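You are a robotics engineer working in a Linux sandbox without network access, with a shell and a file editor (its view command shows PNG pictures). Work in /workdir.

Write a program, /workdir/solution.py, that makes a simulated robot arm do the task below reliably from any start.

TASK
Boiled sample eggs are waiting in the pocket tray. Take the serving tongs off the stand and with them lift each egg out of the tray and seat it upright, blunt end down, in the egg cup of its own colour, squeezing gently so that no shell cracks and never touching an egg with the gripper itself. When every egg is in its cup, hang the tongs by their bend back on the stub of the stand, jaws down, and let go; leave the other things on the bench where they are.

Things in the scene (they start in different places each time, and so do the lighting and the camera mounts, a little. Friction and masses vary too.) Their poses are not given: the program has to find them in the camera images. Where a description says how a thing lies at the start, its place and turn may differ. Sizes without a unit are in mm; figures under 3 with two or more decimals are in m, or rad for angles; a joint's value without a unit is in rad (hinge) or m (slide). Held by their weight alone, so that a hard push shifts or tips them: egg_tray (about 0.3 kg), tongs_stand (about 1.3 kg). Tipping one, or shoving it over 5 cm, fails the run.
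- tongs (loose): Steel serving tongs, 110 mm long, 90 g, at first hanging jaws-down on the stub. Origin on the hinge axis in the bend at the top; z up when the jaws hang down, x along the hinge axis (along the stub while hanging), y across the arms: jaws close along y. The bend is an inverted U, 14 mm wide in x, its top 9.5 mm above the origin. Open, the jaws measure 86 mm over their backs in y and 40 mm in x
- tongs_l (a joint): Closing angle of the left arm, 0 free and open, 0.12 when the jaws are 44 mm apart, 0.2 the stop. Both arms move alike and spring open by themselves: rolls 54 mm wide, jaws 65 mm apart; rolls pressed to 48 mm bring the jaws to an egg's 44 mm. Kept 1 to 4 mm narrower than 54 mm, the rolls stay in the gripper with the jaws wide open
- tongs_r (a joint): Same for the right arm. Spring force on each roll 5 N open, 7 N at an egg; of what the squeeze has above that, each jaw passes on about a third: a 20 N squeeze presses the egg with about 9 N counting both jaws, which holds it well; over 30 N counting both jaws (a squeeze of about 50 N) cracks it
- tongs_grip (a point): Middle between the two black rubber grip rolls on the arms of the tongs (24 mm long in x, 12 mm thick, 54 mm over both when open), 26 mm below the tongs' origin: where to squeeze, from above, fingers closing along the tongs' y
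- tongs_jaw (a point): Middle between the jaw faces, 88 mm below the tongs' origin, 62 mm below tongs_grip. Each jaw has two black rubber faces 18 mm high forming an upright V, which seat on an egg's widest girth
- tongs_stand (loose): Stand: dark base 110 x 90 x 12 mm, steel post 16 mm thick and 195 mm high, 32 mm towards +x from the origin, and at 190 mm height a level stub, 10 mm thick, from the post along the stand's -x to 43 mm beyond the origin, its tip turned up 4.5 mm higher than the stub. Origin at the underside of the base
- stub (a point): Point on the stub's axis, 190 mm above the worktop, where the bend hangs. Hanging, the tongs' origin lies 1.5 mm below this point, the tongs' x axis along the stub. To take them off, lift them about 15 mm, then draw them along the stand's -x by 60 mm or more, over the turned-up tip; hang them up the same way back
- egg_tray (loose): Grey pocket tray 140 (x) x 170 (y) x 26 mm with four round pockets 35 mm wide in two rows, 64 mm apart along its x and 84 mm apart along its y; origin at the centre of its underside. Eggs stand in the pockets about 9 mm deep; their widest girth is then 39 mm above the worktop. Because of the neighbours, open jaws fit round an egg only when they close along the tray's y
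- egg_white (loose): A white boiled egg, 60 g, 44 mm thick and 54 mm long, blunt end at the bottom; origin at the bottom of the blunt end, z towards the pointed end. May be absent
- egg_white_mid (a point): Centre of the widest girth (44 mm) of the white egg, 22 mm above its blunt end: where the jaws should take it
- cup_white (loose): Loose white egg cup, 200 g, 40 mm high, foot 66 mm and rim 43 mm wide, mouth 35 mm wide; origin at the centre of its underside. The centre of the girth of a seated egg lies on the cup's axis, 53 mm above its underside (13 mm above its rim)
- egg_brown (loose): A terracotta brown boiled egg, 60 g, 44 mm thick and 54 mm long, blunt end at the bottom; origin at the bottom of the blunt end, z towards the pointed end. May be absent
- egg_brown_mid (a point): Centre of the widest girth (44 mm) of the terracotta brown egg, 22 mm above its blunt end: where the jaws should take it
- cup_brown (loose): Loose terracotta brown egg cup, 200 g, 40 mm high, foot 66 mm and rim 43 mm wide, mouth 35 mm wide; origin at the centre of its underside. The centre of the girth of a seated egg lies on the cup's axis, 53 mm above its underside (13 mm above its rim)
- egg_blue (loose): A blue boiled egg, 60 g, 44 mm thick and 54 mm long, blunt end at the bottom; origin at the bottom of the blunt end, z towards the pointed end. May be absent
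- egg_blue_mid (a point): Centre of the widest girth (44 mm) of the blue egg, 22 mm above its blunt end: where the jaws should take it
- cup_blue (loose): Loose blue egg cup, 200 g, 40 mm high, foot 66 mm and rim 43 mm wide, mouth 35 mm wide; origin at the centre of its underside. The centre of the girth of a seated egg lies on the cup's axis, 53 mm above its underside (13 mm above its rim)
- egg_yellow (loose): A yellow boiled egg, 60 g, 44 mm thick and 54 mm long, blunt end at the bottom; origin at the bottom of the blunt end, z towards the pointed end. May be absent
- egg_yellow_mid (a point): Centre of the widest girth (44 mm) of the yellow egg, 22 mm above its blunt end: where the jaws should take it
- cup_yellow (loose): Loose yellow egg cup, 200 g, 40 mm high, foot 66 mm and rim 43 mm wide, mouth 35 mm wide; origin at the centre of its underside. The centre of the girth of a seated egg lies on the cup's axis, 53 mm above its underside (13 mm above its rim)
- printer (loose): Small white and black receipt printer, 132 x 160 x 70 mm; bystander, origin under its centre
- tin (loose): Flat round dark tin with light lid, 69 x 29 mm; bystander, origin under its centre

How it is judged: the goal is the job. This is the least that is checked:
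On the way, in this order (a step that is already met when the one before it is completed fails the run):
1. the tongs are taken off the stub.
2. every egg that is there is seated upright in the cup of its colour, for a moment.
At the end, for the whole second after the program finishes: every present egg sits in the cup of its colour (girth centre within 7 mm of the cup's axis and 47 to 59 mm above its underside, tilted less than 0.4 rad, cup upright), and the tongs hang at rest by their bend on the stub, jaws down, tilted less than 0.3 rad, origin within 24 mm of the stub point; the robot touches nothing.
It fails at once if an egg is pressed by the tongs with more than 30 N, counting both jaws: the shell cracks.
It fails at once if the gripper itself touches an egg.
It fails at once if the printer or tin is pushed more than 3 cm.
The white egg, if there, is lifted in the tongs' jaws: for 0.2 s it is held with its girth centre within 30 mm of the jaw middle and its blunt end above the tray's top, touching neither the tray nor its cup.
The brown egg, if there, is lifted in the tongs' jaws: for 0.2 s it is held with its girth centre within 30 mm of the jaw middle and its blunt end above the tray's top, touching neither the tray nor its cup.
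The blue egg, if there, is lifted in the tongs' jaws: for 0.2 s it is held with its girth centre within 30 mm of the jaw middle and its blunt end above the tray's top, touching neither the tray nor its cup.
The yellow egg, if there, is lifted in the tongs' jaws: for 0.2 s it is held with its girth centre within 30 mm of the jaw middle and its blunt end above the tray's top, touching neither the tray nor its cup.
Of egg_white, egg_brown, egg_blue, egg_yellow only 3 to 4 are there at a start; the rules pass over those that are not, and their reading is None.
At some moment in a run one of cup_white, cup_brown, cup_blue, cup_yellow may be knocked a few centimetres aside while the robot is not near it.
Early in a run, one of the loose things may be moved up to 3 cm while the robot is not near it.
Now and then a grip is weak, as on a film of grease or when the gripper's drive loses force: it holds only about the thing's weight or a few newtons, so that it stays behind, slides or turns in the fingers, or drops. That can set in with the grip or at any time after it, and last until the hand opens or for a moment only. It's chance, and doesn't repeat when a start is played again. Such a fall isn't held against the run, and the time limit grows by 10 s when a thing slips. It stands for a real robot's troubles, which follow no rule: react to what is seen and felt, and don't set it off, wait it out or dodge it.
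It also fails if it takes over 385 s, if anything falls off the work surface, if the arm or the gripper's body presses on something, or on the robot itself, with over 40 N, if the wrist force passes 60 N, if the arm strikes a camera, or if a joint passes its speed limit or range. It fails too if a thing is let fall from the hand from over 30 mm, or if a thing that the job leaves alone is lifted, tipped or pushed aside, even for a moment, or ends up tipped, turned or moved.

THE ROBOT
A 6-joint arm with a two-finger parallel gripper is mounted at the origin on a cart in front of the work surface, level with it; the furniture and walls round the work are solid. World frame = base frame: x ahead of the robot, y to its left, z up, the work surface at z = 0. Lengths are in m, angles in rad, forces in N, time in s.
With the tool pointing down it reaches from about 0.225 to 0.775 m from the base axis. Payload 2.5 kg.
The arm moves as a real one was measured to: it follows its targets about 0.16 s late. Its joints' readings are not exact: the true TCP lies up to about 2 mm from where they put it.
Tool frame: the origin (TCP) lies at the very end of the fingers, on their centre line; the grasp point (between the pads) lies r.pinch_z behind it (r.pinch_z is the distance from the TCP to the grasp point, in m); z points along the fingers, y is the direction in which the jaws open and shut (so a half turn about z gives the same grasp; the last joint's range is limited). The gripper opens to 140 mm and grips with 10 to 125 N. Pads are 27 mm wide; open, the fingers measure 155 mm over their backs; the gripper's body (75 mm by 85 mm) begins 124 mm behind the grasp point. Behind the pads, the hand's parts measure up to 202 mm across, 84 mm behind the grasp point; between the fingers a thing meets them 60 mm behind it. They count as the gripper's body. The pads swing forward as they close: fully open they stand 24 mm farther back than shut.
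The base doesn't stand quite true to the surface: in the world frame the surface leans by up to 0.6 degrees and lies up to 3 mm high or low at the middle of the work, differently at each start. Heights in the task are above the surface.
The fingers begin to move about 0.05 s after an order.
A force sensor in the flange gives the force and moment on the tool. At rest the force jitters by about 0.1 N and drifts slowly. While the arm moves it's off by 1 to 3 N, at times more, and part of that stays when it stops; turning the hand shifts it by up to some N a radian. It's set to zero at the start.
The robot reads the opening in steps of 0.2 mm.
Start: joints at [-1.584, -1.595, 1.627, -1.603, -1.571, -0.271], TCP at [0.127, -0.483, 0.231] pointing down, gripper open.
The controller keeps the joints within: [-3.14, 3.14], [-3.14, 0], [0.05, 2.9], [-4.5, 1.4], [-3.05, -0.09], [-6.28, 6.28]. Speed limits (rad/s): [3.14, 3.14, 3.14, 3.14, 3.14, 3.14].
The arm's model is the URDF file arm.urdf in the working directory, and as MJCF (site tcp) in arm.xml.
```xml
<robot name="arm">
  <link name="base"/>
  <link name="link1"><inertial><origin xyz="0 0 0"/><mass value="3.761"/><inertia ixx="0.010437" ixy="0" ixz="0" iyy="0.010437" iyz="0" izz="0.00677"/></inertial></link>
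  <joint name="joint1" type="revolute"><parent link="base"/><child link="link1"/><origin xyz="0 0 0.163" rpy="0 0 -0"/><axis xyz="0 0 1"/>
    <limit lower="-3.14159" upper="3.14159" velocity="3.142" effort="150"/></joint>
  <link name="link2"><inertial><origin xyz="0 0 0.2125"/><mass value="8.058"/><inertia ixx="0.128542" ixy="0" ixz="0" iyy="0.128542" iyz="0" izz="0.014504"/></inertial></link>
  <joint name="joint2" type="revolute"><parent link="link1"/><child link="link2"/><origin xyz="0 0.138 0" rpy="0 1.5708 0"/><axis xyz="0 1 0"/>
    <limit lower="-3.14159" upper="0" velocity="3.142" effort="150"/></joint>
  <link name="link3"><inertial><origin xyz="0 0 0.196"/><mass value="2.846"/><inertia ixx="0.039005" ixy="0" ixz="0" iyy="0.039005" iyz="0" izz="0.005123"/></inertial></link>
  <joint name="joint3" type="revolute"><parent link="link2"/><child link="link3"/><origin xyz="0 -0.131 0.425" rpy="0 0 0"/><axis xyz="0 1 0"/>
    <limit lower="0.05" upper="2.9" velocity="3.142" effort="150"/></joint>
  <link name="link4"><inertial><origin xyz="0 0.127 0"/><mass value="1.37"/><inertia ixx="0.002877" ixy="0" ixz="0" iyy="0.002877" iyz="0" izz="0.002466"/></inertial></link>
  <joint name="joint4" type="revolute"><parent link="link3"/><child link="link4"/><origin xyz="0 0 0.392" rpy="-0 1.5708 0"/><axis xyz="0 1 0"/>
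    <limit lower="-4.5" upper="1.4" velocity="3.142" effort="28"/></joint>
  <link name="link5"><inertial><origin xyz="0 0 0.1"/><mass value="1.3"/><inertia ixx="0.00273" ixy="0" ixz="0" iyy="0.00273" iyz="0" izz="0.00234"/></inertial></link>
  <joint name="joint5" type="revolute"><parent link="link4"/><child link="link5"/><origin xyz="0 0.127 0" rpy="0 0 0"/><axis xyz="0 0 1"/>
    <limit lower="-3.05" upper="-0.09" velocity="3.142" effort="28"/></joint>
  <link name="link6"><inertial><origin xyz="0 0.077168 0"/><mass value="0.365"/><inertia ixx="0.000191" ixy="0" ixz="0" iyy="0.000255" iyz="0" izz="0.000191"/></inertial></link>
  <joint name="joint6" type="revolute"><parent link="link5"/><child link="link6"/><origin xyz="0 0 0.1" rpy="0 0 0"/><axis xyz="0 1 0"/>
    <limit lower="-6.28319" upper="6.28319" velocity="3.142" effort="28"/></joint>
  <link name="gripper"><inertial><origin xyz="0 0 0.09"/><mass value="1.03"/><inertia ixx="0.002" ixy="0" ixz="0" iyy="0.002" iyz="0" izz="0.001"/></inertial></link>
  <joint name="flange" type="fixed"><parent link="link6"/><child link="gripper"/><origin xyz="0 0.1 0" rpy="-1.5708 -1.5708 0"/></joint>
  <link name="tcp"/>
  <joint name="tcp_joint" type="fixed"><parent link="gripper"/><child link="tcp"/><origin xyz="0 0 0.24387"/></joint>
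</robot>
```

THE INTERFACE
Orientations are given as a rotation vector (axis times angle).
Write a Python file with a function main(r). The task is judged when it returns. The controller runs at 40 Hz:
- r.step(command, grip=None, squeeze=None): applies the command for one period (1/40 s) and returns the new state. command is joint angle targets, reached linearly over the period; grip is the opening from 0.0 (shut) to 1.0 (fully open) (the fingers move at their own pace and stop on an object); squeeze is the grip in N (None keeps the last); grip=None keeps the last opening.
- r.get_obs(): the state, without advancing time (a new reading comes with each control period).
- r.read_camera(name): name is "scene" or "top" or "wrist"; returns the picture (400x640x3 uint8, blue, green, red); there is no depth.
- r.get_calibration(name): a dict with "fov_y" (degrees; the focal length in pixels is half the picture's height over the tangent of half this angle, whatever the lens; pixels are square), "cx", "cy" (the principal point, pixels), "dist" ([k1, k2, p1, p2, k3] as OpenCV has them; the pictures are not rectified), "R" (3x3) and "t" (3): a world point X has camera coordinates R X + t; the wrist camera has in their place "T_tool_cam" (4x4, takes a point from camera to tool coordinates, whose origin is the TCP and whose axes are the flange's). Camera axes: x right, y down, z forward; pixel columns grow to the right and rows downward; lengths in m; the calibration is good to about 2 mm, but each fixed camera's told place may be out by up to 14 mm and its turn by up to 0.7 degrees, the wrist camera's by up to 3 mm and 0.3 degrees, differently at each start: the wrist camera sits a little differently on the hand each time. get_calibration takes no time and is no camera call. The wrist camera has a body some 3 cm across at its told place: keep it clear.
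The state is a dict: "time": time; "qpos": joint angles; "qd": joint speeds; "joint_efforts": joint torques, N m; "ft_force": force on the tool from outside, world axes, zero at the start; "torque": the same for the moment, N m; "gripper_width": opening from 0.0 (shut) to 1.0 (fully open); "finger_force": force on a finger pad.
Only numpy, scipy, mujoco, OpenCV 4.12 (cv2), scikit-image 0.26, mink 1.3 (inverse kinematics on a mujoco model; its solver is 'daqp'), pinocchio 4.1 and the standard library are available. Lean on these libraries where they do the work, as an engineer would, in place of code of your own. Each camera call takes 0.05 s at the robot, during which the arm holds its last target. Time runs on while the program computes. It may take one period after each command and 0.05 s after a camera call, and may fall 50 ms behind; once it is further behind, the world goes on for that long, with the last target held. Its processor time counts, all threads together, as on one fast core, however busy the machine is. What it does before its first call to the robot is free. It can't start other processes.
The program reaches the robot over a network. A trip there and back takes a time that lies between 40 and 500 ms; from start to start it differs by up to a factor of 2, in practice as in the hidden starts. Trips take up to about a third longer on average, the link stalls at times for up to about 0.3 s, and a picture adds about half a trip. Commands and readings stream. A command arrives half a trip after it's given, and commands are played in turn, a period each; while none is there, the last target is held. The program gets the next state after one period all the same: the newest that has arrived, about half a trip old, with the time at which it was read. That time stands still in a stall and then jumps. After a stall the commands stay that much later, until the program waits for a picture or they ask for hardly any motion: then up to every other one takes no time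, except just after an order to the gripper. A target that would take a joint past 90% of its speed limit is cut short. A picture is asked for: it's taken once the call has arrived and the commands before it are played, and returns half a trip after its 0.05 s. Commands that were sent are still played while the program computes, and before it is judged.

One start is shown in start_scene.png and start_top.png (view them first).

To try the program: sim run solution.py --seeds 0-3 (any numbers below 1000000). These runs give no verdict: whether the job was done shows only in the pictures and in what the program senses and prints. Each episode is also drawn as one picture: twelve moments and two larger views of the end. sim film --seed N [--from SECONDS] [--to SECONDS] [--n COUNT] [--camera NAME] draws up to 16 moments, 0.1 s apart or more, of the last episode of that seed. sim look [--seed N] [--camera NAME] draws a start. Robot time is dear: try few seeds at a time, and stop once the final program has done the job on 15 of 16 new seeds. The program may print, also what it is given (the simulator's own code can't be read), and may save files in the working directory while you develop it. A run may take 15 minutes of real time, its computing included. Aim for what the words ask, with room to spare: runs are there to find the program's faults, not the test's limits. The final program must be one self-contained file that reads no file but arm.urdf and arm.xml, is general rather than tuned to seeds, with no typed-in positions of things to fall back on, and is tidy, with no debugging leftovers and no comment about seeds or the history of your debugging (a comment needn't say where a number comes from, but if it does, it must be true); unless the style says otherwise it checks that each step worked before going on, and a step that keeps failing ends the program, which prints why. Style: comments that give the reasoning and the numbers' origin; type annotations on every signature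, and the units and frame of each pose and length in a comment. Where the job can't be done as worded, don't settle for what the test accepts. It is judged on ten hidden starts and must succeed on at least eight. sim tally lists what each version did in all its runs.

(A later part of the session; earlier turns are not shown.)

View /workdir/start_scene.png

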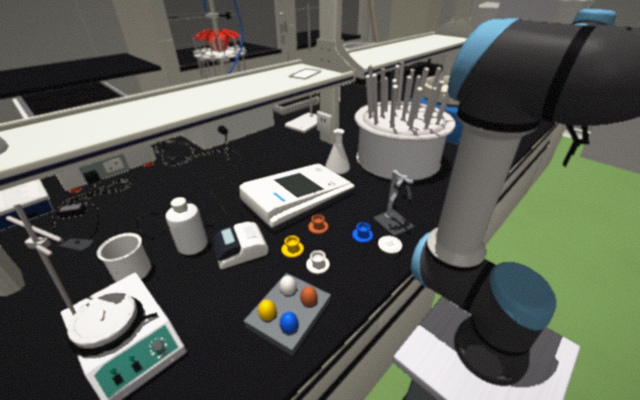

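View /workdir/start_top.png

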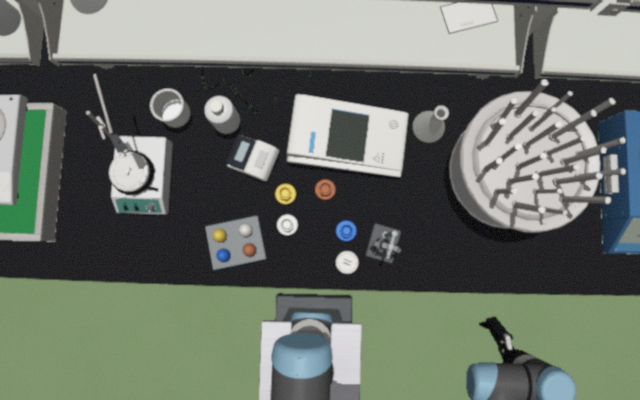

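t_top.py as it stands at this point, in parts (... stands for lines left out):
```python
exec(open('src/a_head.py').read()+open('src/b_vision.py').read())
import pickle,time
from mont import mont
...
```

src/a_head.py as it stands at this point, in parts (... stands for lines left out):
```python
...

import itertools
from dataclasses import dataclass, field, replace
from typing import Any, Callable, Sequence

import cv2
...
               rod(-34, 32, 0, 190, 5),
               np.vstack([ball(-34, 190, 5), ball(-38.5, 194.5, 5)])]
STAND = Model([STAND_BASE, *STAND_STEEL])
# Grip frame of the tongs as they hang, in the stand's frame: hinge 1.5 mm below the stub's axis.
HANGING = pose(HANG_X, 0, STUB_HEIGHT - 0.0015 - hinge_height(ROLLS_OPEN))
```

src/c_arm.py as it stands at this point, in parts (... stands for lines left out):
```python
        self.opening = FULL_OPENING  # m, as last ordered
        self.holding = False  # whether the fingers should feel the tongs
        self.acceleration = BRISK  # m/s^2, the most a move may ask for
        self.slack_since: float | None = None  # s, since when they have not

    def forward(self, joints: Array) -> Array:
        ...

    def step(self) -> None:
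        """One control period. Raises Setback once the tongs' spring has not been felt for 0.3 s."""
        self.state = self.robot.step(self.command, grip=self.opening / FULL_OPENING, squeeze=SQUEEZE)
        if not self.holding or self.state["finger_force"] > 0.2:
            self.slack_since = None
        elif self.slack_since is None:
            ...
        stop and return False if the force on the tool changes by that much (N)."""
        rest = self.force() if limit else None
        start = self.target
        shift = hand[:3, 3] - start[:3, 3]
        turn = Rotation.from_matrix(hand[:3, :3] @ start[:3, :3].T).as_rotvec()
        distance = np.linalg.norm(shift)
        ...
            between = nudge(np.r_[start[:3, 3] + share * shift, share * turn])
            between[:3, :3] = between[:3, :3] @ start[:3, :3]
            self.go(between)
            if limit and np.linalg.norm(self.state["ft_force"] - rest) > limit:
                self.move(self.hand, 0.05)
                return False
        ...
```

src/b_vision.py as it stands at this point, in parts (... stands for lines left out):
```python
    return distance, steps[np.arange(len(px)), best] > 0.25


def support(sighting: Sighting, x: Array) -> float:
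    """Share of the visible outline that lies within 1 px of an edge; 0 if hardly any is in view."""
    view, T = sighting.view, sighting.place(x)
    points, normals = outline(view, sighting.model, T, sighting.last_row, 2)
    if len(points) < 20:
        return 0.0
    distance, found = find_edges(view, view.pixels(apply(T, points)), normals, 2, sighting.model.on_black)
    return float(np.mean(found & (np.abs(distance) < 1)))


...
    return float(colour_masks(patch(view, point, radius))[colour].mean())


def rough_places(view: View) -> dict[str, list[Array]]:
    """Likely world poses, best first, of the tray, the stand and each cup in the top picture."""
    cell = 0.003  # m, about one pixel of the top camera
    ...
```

```bash
cd /workdir; python - <<'E'
s=open('src/a_head.py').read()
s=s.replace('''def grid(''','''def between(start: Array, end: Array, share: float) -> Array:
    """The pose part of the way from start to end. Blending the angles, rather than
    taking the shortest turn, keeps the last joint from winding up."""
    a, b = (np.r_[T[:3, 3], Rotation.from_matrix(T[:3, :3]).as_euler("xyz")] for T in (start, end))
    return pose(*(a + share * (b - a)))


def grid(''')
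s=s.replace('''# Grip frame of the tongs as they hang''','''# The hand as boxes: fingers, knuckles, body. Centre and half sizes in m, hand frame.
HAND_BOXES = [((0, 0, 0.025), (0.014, 0.052, 0.025)),
              ((0, 0, 0.100), (0.020, 0.095, 0.050)),
              ((0, 0, 0.200), (0.043, 0.050, 0.060))]
# Grip frame of the tongs as they hang''')
open('src/a_head.py','w').write(s)

s=open('src/c_arm.py').read()
a=s.index("        shift = hand[:3, 3]"); b=s.index("            if limit and np")
s=s[:a]+'''        distance = np.linalg.norm(hand[:3, 3] - start[:3, 3])
        turn = abs(yaw_of(hand) - yaw_of(start)) + 2 * abs(tilt_of(hand) - tilt_of(start))
        # A minimum-jerk move peaks at 1.875 times its mean speed and accelerates by up to
        # 5.8 d/T^2. Turning peaks at 1.7 rad/s, about half the joints' limit; tilting at half of that.
        seconds = max(1.875 * distance / speed, np.sqrt(5.8 * distance / self.acceleration), 1.875 * turn / 1.7, 0.25)
        for u in np.linspace(0, 1, round(seconds / PERIOD) + 1)[1:]:
            self.go(between(start, hand, u ** 3 * (10 - 15 * u + 6 * u * u)))
'''+s[b:]
s=s.replace('''        self.state = self.robot.step(self.command, grip=self.opening / FULL_OPENING, squeeze=SQUEEZE)
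''','''        pressed = self.state["finger_force"]
        self.state = self.robot.step(self.command, grip=self.opening / FULL_OPENING, squeeze=SQUEEZE)
        if self.state["finger_force"] < pressed - 1:
            self.eased_at = self.hand[:3, 3]
''')
s=s.replace('''        self.slack_since: float''','''        self.eased_at = self.target[:3, 3]  # m, world: where the fingers' force last fell, as in a drop
        self.slack_since: float''')
s=s.replace('''    @property
    def hand(''','''    def can_reach(self, hand: Array) -> bool:
        """Whether the hand can take this world pose without the elbow folding tight."""
        try:
            return self.inverse(hand, self.command)[2] < 2.7
        except Failure:
            return False

    @property
    def hand(''')
open('src/c_arm.py','w').write(s)

s=open('src/b_vision.py').read()
s=s.replace('''def rough_places''','''def egg_blobs(view: View, camera: Array, colour: str, last_row: float) -> list[Array]:
    """World points (m) of patches of this colour that are as thick as an egg. `camera` is its world pose."""
    height = 0.035  # m: between an egg on the bench and one in a pocket or a cup
    mask = cv2.medianBlur(colour_masks(view.bgr)[colour].astype(np.uint8), 5)
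    thickness = cv2.distanceTransform(mask, cv2.DIST_L2, 5)
    points = []
    for row, column in peak_local_max(thickness[:int(last_row)], min_distance=10, threshold_abs=8):
        ray = camera[:3, :3] @ np.linalg.solve(view.K, (column, row, 1))
        depth = (height - camera[2, 3]) / ray[2]
        if 0.015 < thickness[row, column] * depth / view.K[0, 0] < 0.027:
            points.append(camera[:3, 3] + depth * ray)
    return points


def rough_places''')
open('src/b_vision.py','w').write(s)

s=open('src/d_job.py').read()
def cut(s,a,b,new):
    i=s.index(a); j=s.index(b,i); return s[:i]+new+s[j:]
s=cut(s,"    def viewpoint","    def spot",'''    def viewpoint(self, point: Array, height: float, yaw: float) -> Array:
        """World pose of the hand, TCP at `height` (m), that puts the camera above a world point.
        The camera stays among the job's things: tall lab equipment stands close on both sides."""
        y = np.clip(point[1], *self.lane)
        return pose(point[0], y, height, yaw=yaw) @ pose(-self.eye[0, 3], -self.eye[1, 3])

''')
s=s.replace('''        self.places: dict[str, Array] = {}''','''        self.lane = (0.0, 0.0)  # m, world: the least and greatest y of the job's things
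        self.places: dict[str, Array] = {}''')
s=s.replace('''        self.lifted: set[str] = set()  # the eggs that have left the tray
''','''        self.set_down: set[str] = set()  # the eggs that have been let go in their cups
        self.blocked: list[Array] = []  # world poses of the jaws that something was in the way of
''')
s=cut(s,"    def locate(","    def survey",'''    def locate(self, name: str, yaw: float = 0.0) -> View:
        """Measure the tray or a cup afresh from above: it may have been knocked aside."""
        radius, yaws = (0.04, span(0.3, 0.05)) if name == "tray" else (0.08, (0.0,))
        # Aiming 25 mm beyond the thing keeps the tongs further from the bench's front edge.
        height, beyond = self.carry_height, 0.025
        for _ in range(TRIES + 1):
            self.travel(self.viewpoint(self.places[name][:3, 3] + (beyond, 0, 0), height, yaw))
            view = self.look()
            self.check_grip(view)
            found = self.spot(name, view, self.places[name], radius, yaws)
            if found is None:
                height, beyond, radius = OVER_STAND, beyond - 0.025, radius + 0.02
                continue
            moved = np.linalg.norm(found[:2, 3] - self.places[name][:2, 3])
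            self.places[name] = found
            if moved < 0.015:
                return view
            self.say(f"the {label(name)} has moved {moved / MM:.0f} mm")
            height, beyond = self.carry_height, 0.025
        raise Failure(f"cannot find the {label(name)}")

''')
s=s.replace('''f"the top camera shows no {name}" + " cup" * (name in COLOURS))''','''f"the top camera shows no {label(name)}")
        ys = [guesses[0][1, 3] for guesses in rough.values()]
        self.lane = (min(ys) + 0.03, max(ys) - 0.03)  # inside the top camera's error''').replace('''f"cannot find the {name}" + " cup" * (name in COLOURS))''','''f"cannot find the {label(name)}")''')
s=s.replace('''class Job:''','''def label(name: str) -> str:
    """What the tray, the stand or a cup is called in a message."""
    return f"{name} cup" if name in COLOURS else name


class Job:''')
s=s.replace('''        tray = self.places["tray"][:3, 3]
        cups = np''','''        ys = [T[1, 3] for T in self.places.values()]
        self.lane = (min(ys), max(ys))
        tray = self.places["tray"][:3, 3]
        cups = np''')
s=s.replace('''        for point, height, yaw in ((tray, 0.2, 0), (tray, 0.2, -np.pi / 2), (tray, 0.2, -np.pi),
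                                   (cups, OVER_STAND + 0.04, -np.pi), (cups, OVER_STAND, -np.pi / 2)):
            self.arm.move(self.viewpoint(point, height, yaw), 0.45)
''','''        for point, height, yaw in ((tray, 0.2, 0), (tray, 0.2, -1.5), (tray, 0.2, -3.0),
                                   (cups, OVER_STAND + 0.04, -3.0), (cups, OVER_STAND, -1.5)):
            self.arm.move(self.viewpoint(point, height, yaw), 0.45)
''')
s=s.replace("        # Each sighting is first fitted alone: those of a thing moved meanwhile then drop out.\n","")
s=s.replace('''        if np.median(supports) < 0.6:
            raise Failure("the wrist pictures do not agree with each other")
''','''        if min(supports) < 0.5:  # a thing was moved meanwhile: leave those sightings out
            sightings = [sighting for sighting, share in zip(sightings, supports) if share >= 0.5]
            if len(sightings) < len(views):
                raise Failure("the wrist pictures do not agree with each other")
            x, _ = fit(sightings, spread, (12, 8, 4, 2))
            self.say(f"DBG calib2 {(x[:9] * 1000).round(1)}")
''')
s=cut(s,"    def fit_stand","        stand, tongs = self.places",'''    def fit_stand(self, views: Sequence[View]) -> bool:
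        """Measure the stand in these pictures; False if they do not show it. One
        picture says little about its height and lean, which then stay as they were."""
        known = self.places["stand"]
        stand = self.spot("stand", views[0], known, 0.04, span(0.28, 0.07))
        if stand is None:
            return False
        stand = self.on_bench(stand) @ np.linalg.inv(self.on_bench(known)) @ known
        model = STAND if self.arm.holding else STAND.behind(tongs_model(ROLLS_OPEN).moved(HANGING).light)
        upright = (0.002, 0.005, 0.005) if len(views) > 1 else (1e-4, 1e-3, 1e-3)
        x, supports = fit([Sighting(view, model, lambda x, view=view: self.to_camera(view) @ stand @ nudge(x),
                                    self.last_row) for view in views], [0.005, 0.005, *upright, 0.05])
        self.say(f"DBG stand {(x * 1000).round(1)} {np.round(supports, 2)}")
        self.places["stand"] = stand @ nudge(x)
        return min(supports) > 0.55

    def hanging_tongs(self) -> Array | None:
        """World pose of the tongs' grip frame if they hang on the stub. The stand is seen
        from the cups' side, where the stub shows against the black bench, and from above."""
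        for _ in range(TRIES):
            stand, views = self.places["stand"], []
            for side in (0.1 * np.sign(np.mean(self.lane) - stand[1, 3]), 0.0):
                self.travel(self.viewpoint(stand[:3, 3] + (0, side, 0), EMPTY_OVER_STAND, yaw_of(stand)))
                views.append(self.look())
            if self.fit_stand(views):
                break
        else:
            raise Failure("cannot find the stand")
''')
s=cut(s,"    def fit_egg","    def measure_grip",'''    def refine(self, views: Sequence[View], model: Model, guess: Array,
               spread: Sequence[float], reaches: Sequence[float] = (5, 3, 2)) -> tuple[float, Array]:
        """Support and world pose of a model fitted near a guess. `spread` is for the
        shifts (m) along and the turns (rad) about its own axes."""
        x, supports = fit([Sighting(view, model, lambda x, view=view: self.to_camera(view) @ guess @ nudge(x),
                                    self.last_row) for view in views], spread, reaches)
        return float(np.mean(supports)), guess @ nudge(x)

    def fit_egg(self, views: Sequence[View], girth: Array, spread: float) -> tuple[float, Array]:
        """Support and world pose of an egg whose girth is within about `spread` (m) of a world point."""
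        best = (-1.0, pose(*girth))
        for pitch, yaw in [(0, 0), *grid((0.7, 1.5), np.arange(6) * np.pi / 3)]:
            result = self.refine(views, EGG, pose(*girth, pitch=pitch, yaw=yaw), [spread] * 3 + [0.3, 0.3, 0.01],
                                 (5, 3, 2) if spread < 0.002 else (10, 5, 3, 2))
            if result[0] > best[0] + 0.02:
                best = result
            if best[0] > 0.9:
                break
        return best

    def egg_in_cup(self, colour: str) -> Array | None:
        """World pose of the egg in its cup, or None if the cup is empty. Seen from
        the side at about 25 degrees, the egg's top stands out beyond the cup's foot."""
        seat = pose(z=GIRTH_IN_CUP)
        y, side = self.places[colour][1, 3], np.sign(self.places["tray"][1, 3] - self.places["stand"][1, 3])
        offsets = [(0.02, dy, 0) for dy in (0.17 * side, -0.17 * side) if self.lane[0] < y + dy < self.lane[1]]
        for offset in [*offsets, (-0.05, 0.1 * side, 0)]:
            self.travel(self.viewpoint(self.places[colour][:3, 3] + offset, self.carry_height, 0.0))
            view = self.look()
            self.check_grip(view)
            cup = self.spot(colour, view, self.places[colour], 0.08, blinds=EGG.moved(seat).light)
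            if cup is None:
                continue
            self.places[colour] = cup
            if colour_share(view, apply(self.to_camera(view) @ cup @ seat, (0, 0, 0.008)), 0.018, colour) < 0.8:
                continue
            share, egg = self.fit_egg([view], (cup @ seat)[:3, 3], 0.0003)
            self.say(f"DBG egg {colour} tilt {tilt_of(egg):.2f} {share:.2f} {(np.linalg.inv(cup @ seat) @ egg)[:3, 3].round(4)}")
            if share > 0.55:
                return egg
        return None

    def search_views(self, near: Array) -> Iterator[View]:
        """Pictures from high up: over a world point first, then over the rest of the job's things."""
        xs = [T[0, 3] for T in self.places.values()]
        points = grid((min(xs) - 0.02, max(xs)), np.linspace(*self.lane, 7)[1::2])
        for point in (near[:2], *sorted(points, key=lambda p: np.linalg.norm(p - near[:2]))):
            self.travel(self.viewpoint(point, OVER_STAND, 0.0))
            yield self.look()

    def close_views(self, point: Array) -> list[View]:
        """Two pictures of a world point from 0.2 m apart, for a pose in all six directions."""
        views = []
        for side in (-0.1, 0.1):
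            self.travel(self.viewpoint(point + (0, side, 0), 0.2, 0.0))
            views.append(self.look())
        return views

    def find_egg(self, colour: str) -> tuple[Array, View]:
        """World pose of a dropped egg, and a picture of it."""
        for view in self.search_views(self.arm.eased_at):
            points = egg_blobs(view, view.mount @ self.eye, colour, self.last_row)
            if colour == "white":  # it makes no patch of its own on the grey tray
                points += [apply(self.places["tray"], (x, y, GIRTH_IN_TRAY)) for x, y in POCKETS]
            for point in points:
                if (np.linalg.norm(point[:2] - self.places[colour][:2, 3]) < 0.02
                        or colour_share(view, apply(self.to_camera(view), point), 0.012, colour) < 0.8
                        or self.fit_egg([view], point, 0.004)[0] < 0.5):
                    continue
                views = self.close_views(point)
                share, egg = self.fit_egg(views, point, 0.015)
                self.say(f"DBG loose egg {egg[:3, 3].round(3)} {egg[:3, 2].round(2)} {share:.2f}")
                if share > 0.55 and 0.015 < egg[2, 3] < 0.065:
                    return egg, views[-1]
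        raise Failure(f"the {colour} egg is nowhere to be seen")

    def find_tongs(self) -> Array:
        """World pose of the grip frame of dropped tongs, standing or lying on the bench or the tray."""
        tongs = tongs_model(ROLLS_OPEN)
        # Standing, the rolls are 71 mm above the jaws' lower edge. Lying, they touch
        # the ground, and the wider jaws raise their end by 0.14 rad.
        rests = [(0.071, 0.0, np.pi), (0.012, np.pi / 2 + 0.14, 2 * np.pi)]
        spread = [0.006] * 3 + [0.1] * 3
        for view in self.search_views(self.arm.eased_at):
            camera, guesses = view.mount @ self.eye, []
            shifts = grid(span(0.09, 0.003), span(0.12, 0.003), [0])
            for (height, pitch, full_turn), ground in itertools.product(rests, (0.0, 0.026)):
                turns = [pose(*camera[:2, 3], self.bench[2, 3] + ground + height, pitch=pitch, yaw=yaw)
                         for yaw in np.arange(0, full_turn, 0.13)]
                guesses += [self.refine([view], tongs, T, spread)
                            for T in scan(view, tongs, camera, turns, shifts, self.last_row, 1.5)]
            guesses.sort(key=lambda guess: -guess[0])
            self.say(f"DBG tongs guesses {[(round(s, 2), T[:3, 3].round(3).tolist(), round(tilt_of(T), 2)) for s, T in guesses[:4]]}")
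            if guesses[0][0] < 0.5:
                continue
            views = [view, *self.close_views(guesses[0][1][:3, 3])]
            share, found = max((self.refine(views, tongs, T, spread, (8, 5, 3, 2)) for _, T in guesses[:4]),
                               key=lambda result: result[0])
            self.say(f"DBG tongs {found[:3, 3].round(3)} {tilt_of(found):.2f} {share:.2f}")
            if share > 0.55:
                return found
        raise Failure("the tongs are neither on the stub nor to be seen on the bench")

''')
s=s.replace('''            x, supports = fit([Sighting(v, model, lambda x, v=v: self.to_camera(v) @ T @ nudge(x), FINGER_ROW)
                               for v in views], [0.004, 0.002, 0.001, 0.03, 0.03, 0.1], (4, 3, 2))
            self.say(f"DBG hanging {(np.linalg.inv(stand @ HANGING) @ T @ nudge(x))[:3, 3].round(4)} {(x * 1000).round(1)} {np.round(supports, 2)}")
            if np.mean(supports) > best_support:
                best, best_support = T @ nudge(x), np.mean(supports)
''','''            share, T = self.refine(views, model, T, [0.004, 0.002, 0.001, 0.03, 0.03, 0.1])
            self.say(f"DBG hanging {(np.linalg.inv(stand @ HANGING) @ T)[:3, 3].round(4)} {tilt_of(T):.3f} {share:.2f}")
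            if share > best_support:
                best, best_support = T, share
''')
s=s.replace("def refine(T: Array) -> tuple[float, Array]:","def settle(T: Array) -> tuple[float, Array]:").replace("[refine(self.grip)]","[settle(self.grip)]").replace("results.append(refine(scan","results.append(settle(scan")
s=s.replace("for pitches in (span(0.1, 0.05), np.arange(0.2, 0.9, 0.1), -np.arange(0.2, 0.9, 0.1)):\n                turns = [self.ideal_grip @ pose(pitch=a) for a in pitches]","for pitch in span(1.2, 0.4):\n                turns = [self.ideal_grip @ pose(pitch=pitch + a) for a in span(0.16, 0.08)]").replace("if results[0][0] < 0.6:","if results[0][0] < 0.65:")
s=cut(s,"    def stand_clearance","    # ---- the tongs",'''    def stand_clearance(self, hand: Array) -> float:
        """Distance (m) from the post and the stub to the hand, with what it holds, at a world pose."""
        steel = np.r_[grid(span(0.04, 0.01), [0], [STUB_HEIGHT]), grid([POST_X], [0], np.arange(0, 0.2, 0.02))]
        steel = apply(np.linalg.inv(hand) @ self.places["stand"], steel)
        boxes = HAND_BOXES + [(self.jaws[:3, 3], (0.024, 0.043, 0.045))] * self.arm.holding
        return min(np.linalg.norm(np.maximum(np.abs(steel - centre) - half, 0), axis=1).min()
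                   for centre, half in boxes) - 0.008  # the post's radius

    def travel(self, hand: Array) -> None:
        """Go to a world pose above the things on the bench: low, so that what is
        dropped does not fall far, but over the top if the stand is near the way."""
        start = self.arm.target
        for floor in (self.carry_height, OVER_STAND if self.arm.holding else EMPTY_OVER_STAND):
            first, last = (raised(T, max(floor - T[2, 3], 0)) for T in (start, hand))
            if min(self.stand_clearance(between(first, last, u)) for u in np.linspace(0, 1, 30)) > 0.02:
                break
        if first[2, 3] > start[2, 3] + 0.002:
            self.arm.move(first)
        self.arm.move(last)
        # Where the stand is in the way even of the last descent, the hand stays above it.
        if last[2, 3] > hand[2, 3] and min(self.stand_clearance(between(last, hand, u))
                                           for u in np.linspace(0, 1, 8)) > 0.01:
            self.arm.move(hand)

''')
s=s.replace('''        if hanging is None:
            raise Failure("the tongs are not on the stub")
        hand =''','''        if hanging is None:
            self.rescue_tongs()
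            return
        hand =''')
s=s.replace('''            if not self.arm.move(hand, 0.1, limit=8):
                raise Setback("the fingers met something on the way down to the tongs")
            self.arm.set_opening(ROLLS_OPEN + 0.004)
            self.arm.set_opening(OPEN_JAWS, 0.02)
            if self.arm.state["finger_force"] < 1:
                raise Setback("the fingers do not feel the tongs' spring")
            self.arm.holding = True
            self.first_grip = self.grip = self.measure_grip(self.look())
''','''            self.grip_rolls(hand, self.ideal_grip)
''')
s=s.replace('''    def take_tongs''','''    def grip_rolls(self, hand: Array, grip: Array) -> None:
        """Move in to the world pose `hand` and close on the rolls, expected at `grip` in the hand frame."""
        if not self.arm.move(hand, 0.08, limit=8):
            raise Setback("the fingers met something on the way down to the tongs")
        self.arm.set_opening(ROLLS_OPEN + 0.004)
        self.arm.set_opening(OPEN_JAWS, 0.02)
        if self.arm.state["finger_force"] < 1:
            raise Setback("the fingers do not feel the tongs' spring")
        self.arm.holding, self.grip = True, grip
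        self.first_grip = self.grip = self.measure_grip(self.look())

    def rescue_tongs(self) -> None:
        """Pick up dropped tongs, well enough to hang them on the stub and take them anew."""
        tongs = self.find_tongs()
        if abs(tongs[2, 1]) > 0.4:
            raise Failure("the tongs lie on one arm, where the fingers cannot get at both rolls")
        lying = tilt_of(tongs) > BENCH_LEAN
        # The tongs look the same half turned. Lying, they are taken with the bend on the camera's
        # side, so that the hand leans away from the post when it hangs them up.
        if (tongs[2, 0] > 0) if lying else (abs(yaw_of(tongs)) > np.pi / 2):
            tongs = tongs @ pose(yaw=np.pi)
        yaw = yaw_of(tongs)
        lean = lean_of(pose(yaw=-yaw) @ tongs)
        for pitch in (BENCH_LEAN, BENCH_LEAN / 2) if lying else (lean,):
            # Lying rolls are 12 mm high: with 3.5 mm of the fingers past them a pad's corner is 2 mm off the ground.
            depth = 0.0035 if lying else self.ideal_grip[2, 3]
            hand = pose(*tongs[:3, 3], pitch=pitch, yaw=yaw) @ pose(z=-depth)
            above = hand @ pose(z=0.06)
            if self.arm.can_reach(above) and self.stand_clearance(hand) > 0.005:
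                break
        else:
            raise Failure("the dropped tongs lie where the hand cannot take them")
        self.arm.set_opening(ROLLS_OPEN + 0.014)
        self.travel(raised(above, self.carry_height - above[2, 3]))
        self.arm.move(above, 0.15)
        self.grip_rolls(hand, pose(z=depth, pitch=lean - pitch))
        self.slipped, self.arm.acceleration = True, GENTLE
        self.arm.move(raised(hand, 0.06), 0.06)
        self.check_grip(self.look())
        self.say("dropped tongs picked up")

    def take_tongs''')
s=s.replace("np.clip(lean_of(self.grip), -0.5, 0.5)","np.clip(lean_of(self.grip), -BENCH_LEAN, BENCH_LEAN)")
s=s.replace('''        self.travel(hung(-0.115, UNHOOK_LIFT + 0.01))
''','''        stand = self.places["stand"]
        self.travel(pose(*apply(stand, (-0.105, 0, 0))[:2], self.carry_height, yaw=yaw_of(stand)))
''').replace("        self.arm.move(hung(-0.06, UNHOOK_LIFT), 0.15)\n","        self.arm.move(hung(-UNHOOK_DRAW, UNHOOK_LIFT), 0.15)\n")
s=s.replace("for _ in range(TRIES):\n            if self.arm.holding and self.slipped","for _ in range(TRIES + 1):\n            if self.arm.holding and self.slipped").replace("            if not self.slipped:\n                return","            if self.arm.holding and not self.slipped:\n                return")
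s=cut(s,"    def pick_egg","    # ---- the whole task",'''    def choose_jaws(self, view: View, options: Sequence[tuple[Array, float]]) -> Array:
        """From (world pose of the jaws, cost) pairs, the cheapest once the hand's
        distance from the stand and the free bench round the jaws are counted in."""
        backs = grid((-0.018, 0, 0.018), (-0.052, -0.043, 0.043, 0.052), (0, 0.05))  # of the jaws and fingers
        bench_level = np.percentile(view.level[:JAW_ROW], 40)

        def total(option: tuple[Array, float]) -> float:
            """The whole cost of one option."""
            jaws, cost = option
            hand = jaws @ np.linalg.inv(self.jaws)
            under = apply(jaws, backs) * (1, 1, 0) + (0, 0, 0.03)
            crowded = np.mean(view.sample(view.pixels(apply(self.to_camera(view), under))[None], True) > bench_level + 0.7)
            clearance = min(self.stand_clearance(raised(hand, dz)) for dz in (0, 0.04, 0.08))
            tried = any(np.linalg.norm(T[:3, 3] - jaws[:3, 3]) < 0.015 and abs(T[:3, 1] @ jaws[:3, 1]) > 0.9
                        for T in self.blocked)
            return (cost + 2 * crowded + 200 * max(0.025 - clearance, 0) + 3 * tried
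                    + 100 * (not self.arm.can_reach(raised(hand, 0.06))))

        return min(options, key=total)[0]

    def pick_egg(self, egg: Array, jaws: Array) -> Array | None:
        """Close the jaws at world pose `jaws` on the egg at world pose `egg`, and lift it a little.
        Returns the egg's pose in the jaws' frame, or None if they closed on nothing."""
        above = jaws @ pose(z=0.05) @ np.linalg.inv(self.jaws)
        self.travel(raised(above, self.carry_height - above[2, 3]))
        self.arm.move(above)
        self.check_grip(self.look())
        if self.slipped:
            raise Setback("the grip on the tongs is not sound")
        hand = jaws @ np.linalg.inv(self.jaws)
        if not self.arm.move(hand, 0.07, limit=6):
            self.blocked.append(jaws)
            self.arm.move(above, 0.1)
            raise Setback("the jaws met something on the way down to the egg")
        self.arm.set_opening(SHUT_JAWS, 0.012)
        self.say(f"DBG closed {self.arm.width / MM:.1f} {self.arm.state['finger_force']:.1f}")
        if self.arm.width < SHUT_JAWS + 0.001:
            self.open_jaws(jaws)
            return None
        # A short lift first: if the grip will not bear the egg's weight, the egg is still in its place.
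        if self.has_egg:
            self.arm.move(raised(hand, 0.006), 0.03)
            self.check_grip(self.look())
        if self.slipped or not self.has_egg:
            self.slipped, self.arm.acceleration = True, GENTLE
            self.arm.move(hand, 0.03)
            self.open_jaws(jaws)
            raise Setback("the grip is too weak to lift the egg")
        return np.linalg.inv(jaws) @ egg

    def pick_from_pocket(self, colour: str) -> Array | None:
        """Lift an egg from its pocket. Returns its pose in the jaws' frame, or None if it is not there."""
        while self.pockets[colour]:
            self.locate("tray", yaw_of(self.places["tray"]))
            egg = self.places["tray"] @ pose(*POCKETS[self.pockets[colour][0]], GIRTH_IN_TRAY)
            # Jaws that were stopped on their way here before show that the egg is not standing as it should.
            if not any(np.linalg.norm(T[:3, 3] - egg[:3, 3]) < 0.015 for T in self.blocked):
                held = self.pick_egg(egg, egg @ pose(z=GRIP_HIGH))
                if held is not None:
                    self.pockets[colour] = []
                    self.present.add(colour)
                    return held
            self.pockets[colour].pop(0)
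        return None

    def pick_leaning(self, egg: Array, view: View) -> Array:
        """Lift an egg that leans or lies, at world pose `egg`. The jaws close across its axis and lean its
        way, so that leaning the other way at the cup rights it. Returns its pose in the jaws' frame."""
        limit = BENCH_LEAN if egg[2, 3] < 0.03 else CUP_LEAN
        on_tray = (np.abs(apply(np.linalg.inv(self.places["tray"]), egg[:3, 3])[:2]) < (0.07, 0.085)).all()
        # Turned by over 1 rad from the tray's axes, the jaws would meet the next egg.
        yaws = yaw_of(self.places["tray"]) + span(1.0, 0.125) if on_tray else span(np.pi / 2, np.pi / 24)
        options = []
        for yaw, share in itertools.product(yaws, (1.0, 0.0)):
            seen = pose(yaw=-yaw) @ egg
            pitch = float(np.clip(lean_of(seen) / 2, -limit, limit))
            options.append((pose(*egg[:3, 3], pitch=share * pitch, yaw=yaw) @ pose(z=GRIP_HIGH),
                            4 * seen[1, 2] ** 2 + (1 - share) * abs(pitch) + 0.05 * abs(yaw)))
        held = self.pick_egg(egg, self.choose_jaws(view, options))
        if held is None:
            raise Setback("the jaws missed the egg")
        return held

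    def seat_egg(self, colour: str, held: Array) -> None:
        """Lower the egg (pose `held` in the jaws' frame) into its cup until the cup bears it, and open the jaws."""
        pitch = float(np.clip(-lean_of(held), -CUP_LEAN, CUP_LEAN))
        for _ in range(TRIES):
            view = self.locate(colour)
            cup = self.places[colour]
            jaws = self.choose_jaws(view, [
                (pose(*apply(cup, (0, 0, GIRTH_IN_CUP)), pitch=pitch, yaw=yaw) @ pose(*-held[:3, 3]), 0.2 * abs(yaw))
                for yaw in span(np.pi / 2, np.pi / 12)])
            hover = raised(jaws, 0.04) @ np.linalg.inv(self.jaws)
            self.travel(raised(hover, self.carry_height - hover[2, 3]))
            self.arm.move(hover)
            view = self.look()
            self.check_grip(view)
            if not self.has_egg:
                self.slipped = True
                self.open_jaws(jaws)
                raise Setback("the egg fell out of the jaws")
            # The cup may have been knocked since the last look; the far side of its foot shows beyond the egg.
            foot = support(Sighting(view, CUP, lambda _: self.to_camera(view) @ cup, JAW_ROW), np.zeros(0), 2.5)
            self.say(f"DBG foot {foot:.2f}")
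            if foot < 0.4 and tilt_of(hover) < 0.15:
                continue
            if self.arm.move(raised(jaws, 0.006) @ np.linalg.inv(self.jaws), 0.06, limit=6):
                break
            self.blocked.append(jaws)
            self.arm.move(hover, 0.1)
        else:
            raise Failure(f"cannot get the egg down to the {colour} cup")
        if not self.arm.lower_until_touch(0.011):
            self.say("the cup's support was not felt")
        self.say(f"DBG seat yaw {yaw_of(jaws):.2f} touch {((self.arm.target @ self.jaws)[2, 3] - jaws[2, 3]) / MM:.1f}")
        self.set_down.add(colour)
        self.open_jaws(jaws)

    def serve(self, colour: str) -> None:
        """Get one egg upright into its cup from wherever it is by now, and see that it sits there."""
        for _ in range(TRIES + 2):  # an egg that lay on its side takes two or three turns to right
            egg = self.egg_in_cup(colour) if colour in self.set_down else None
            if egg is not None and tilt_of(egg) < UPRIGHT:
                self.say(f"the {colour} egg sits in its cup, tilted {tilt_of(egg):.2f} rad")
                return
            self.ready_tongs()
            held = self.pick_from_pocket(colour)
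            if held is None and colour not in self.present:
                self.say(f"there is no {colour} egg")
                return
            if held is None:
                held = self.pick_leaning(*self.find_egg(colour) if egg is None else (egg, self.last_view))
            self.seat_egg(colour, held)
        raise Failure(f"the {colour} egg will not sit upright in its cup")

''')
s=s.replace('''        hanging = self.hanging_tongs()
        if hanging is None:
            raise Failure("the tongs are not on the stub")

    def run''','''        if self.hanging_tongs() is None:
            self.rescue_tongs()
            raise Setback("the tongs had fallen")

    def run''')
s=s.replace('''        for colour in self.pockets:
            self.persist(f"serving the {colour} egg", lambda: self.serve(colour), 5)
''','''        # There are at least three eggs: unless three coloured ones were seen, the white one is there.
        self.present = set(self.pockets) - ({"white"} if len(self.pockets) == len(COLOURS) else set())
        for colour in self.pockets:
            self.persist(f"serving the {colour} egg", partial(self.serve, colour), TRIES + 2)
        # A knock or a drop may have upset an egg that was served earlier.
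        for colour in [colour for colour in self.pockets if colour in self.present][:-1]:
            self.persist(f"checking the {colour} egg", partial(self.serve, colour))
''')
s=s.replace('''        self.set_down: set''','''        self.present: set[str] = set()  # the eggs known to be there
        self.set_down: set''')
s=s.replace('''        return View(picture, self.wrist, self.arm.hand)''','''        self.last_view = View(picture, self.wrist, self.arm.hand)
        return self.last_view''')
s=s.replace("UNHOOK_LIFT = ","EMPTY_OVER_STAND = 0.250  # m, of the TCP: the empty fingers pass 50 mm over it\nUNHOOK_LIFT = ",1)
s=s.replace("TRIES = 3\n","BENCH_LEAN = 0.6  # rad: the most the hand leans; its knuckles then stay above the cups and eggs\nTRIES = 3\n")
open('src/d_job.py','w').write(s)
s=open('src/b_vision.py').read()
s=s.replace('''def support(sighting: Sighting, x: Array) -> float:
    """Share of the visible outline that lies within 1 px of an edge; 0 if hardly any is in view."""''','''def support(sighting: Sighting, x: Array, within: float = 1) -> float:
    """Share of the visible outline that lies `within` px of an edge; 0 if hardly any is in view."""''').replace("normals, 2, sighting.model.on_black)","normals, within + 1, sighting.model.on_black)").replace("np.abs(distance) < 1)","np.abs(distance) < within)")
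open('src/b_vision.py','w').write(s)
s=open('src/a_head.py').read()
s=s.replace("from typing import Any, Callable, Sequence","from functools import partial\nfrom typing import Any, Callable, Iterator, Sequence")
open('src/a_head.py','w').write(s)
E
sh mk.sh
cat > t.py <<'E'
exec(open('rp.py').read())
out=[]
for k in (21567,21688):
    D,j,V=load(k); j.search_views=lambda p:[V[-3]]; j.close_views=lambda p:V[-2:]
    t=time.process_time()
    try: T=j.find_tongs(); out+=[draw(v,tongs_model(.054),j.to_camera(v)@T) for v in V[-3:]]
    except Failure as e: print(e)
    print(time.process_time()-t)
for k,c in ((21688,'brown'),(21802,'brown'),(21567,'white'),(21688,'white')):
    D,j,V=load(k); j.search_views=lambda p:[V[-3]]; j.close_views=lambda p:V[-2:]
    t=time.process_time()
    try: T,_=j.find_egg(c); out+=[draw(v,EGG,j.to_camera(v)@T) for v in V[-2:]]
    except Failure as e: print(e)
    print(time.process_time()-t)
mont(out,5,.7)
E
OMP_NUM_THREADS=1 python t.py
```

View /workdir/m.png

```text
   0.0 s  DBG tongs guesses [(0.76, [0.375, 0.168, 0.067], 0.01), (0.73, [0.375, 0.168, 0.075], 0.01), (0.43, [0.372, 0.15, 0.071], 0.02), (0.41, [0.373, 0.151, 0.094], 0.02)]
   0.0 s  DBG tongs [0.375 0.168 0.068] 0.01 0.73
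4.740175636
   0.0 s  DBG tongs guesses [(0.77, [0.352, 0.333, 0.1], 0.0), (0.76, [0.352, 0.334, 0.091], 0.01), (0.56, [0.313, 0.404, 0.107], 0.09), (0.55, [0.378, 0.308, 0.07], 0.12)]
   0.0 s  DBG tongs [0.351 0.334 0.093] 0.01 0.83
4.826343283
   0.0 s  DBG loose egg [0.374 0.332 0.035] [-0.66  0.68  0.3 ] 0.57
0.402676198
   0.0 s  DBG loose egg [0.462 0.383 0.023] [-0.03  0.01  1.  ] 1.00
0.041712136999999316
the white egg is nowhere to be seen
0.4424172300000002
   0.0 s  DBG loose egg [0.399 0.437 0.031] [0.09 0.23 0.97] 0.52
the white egg is nowhere to be seen
0.944378683
```

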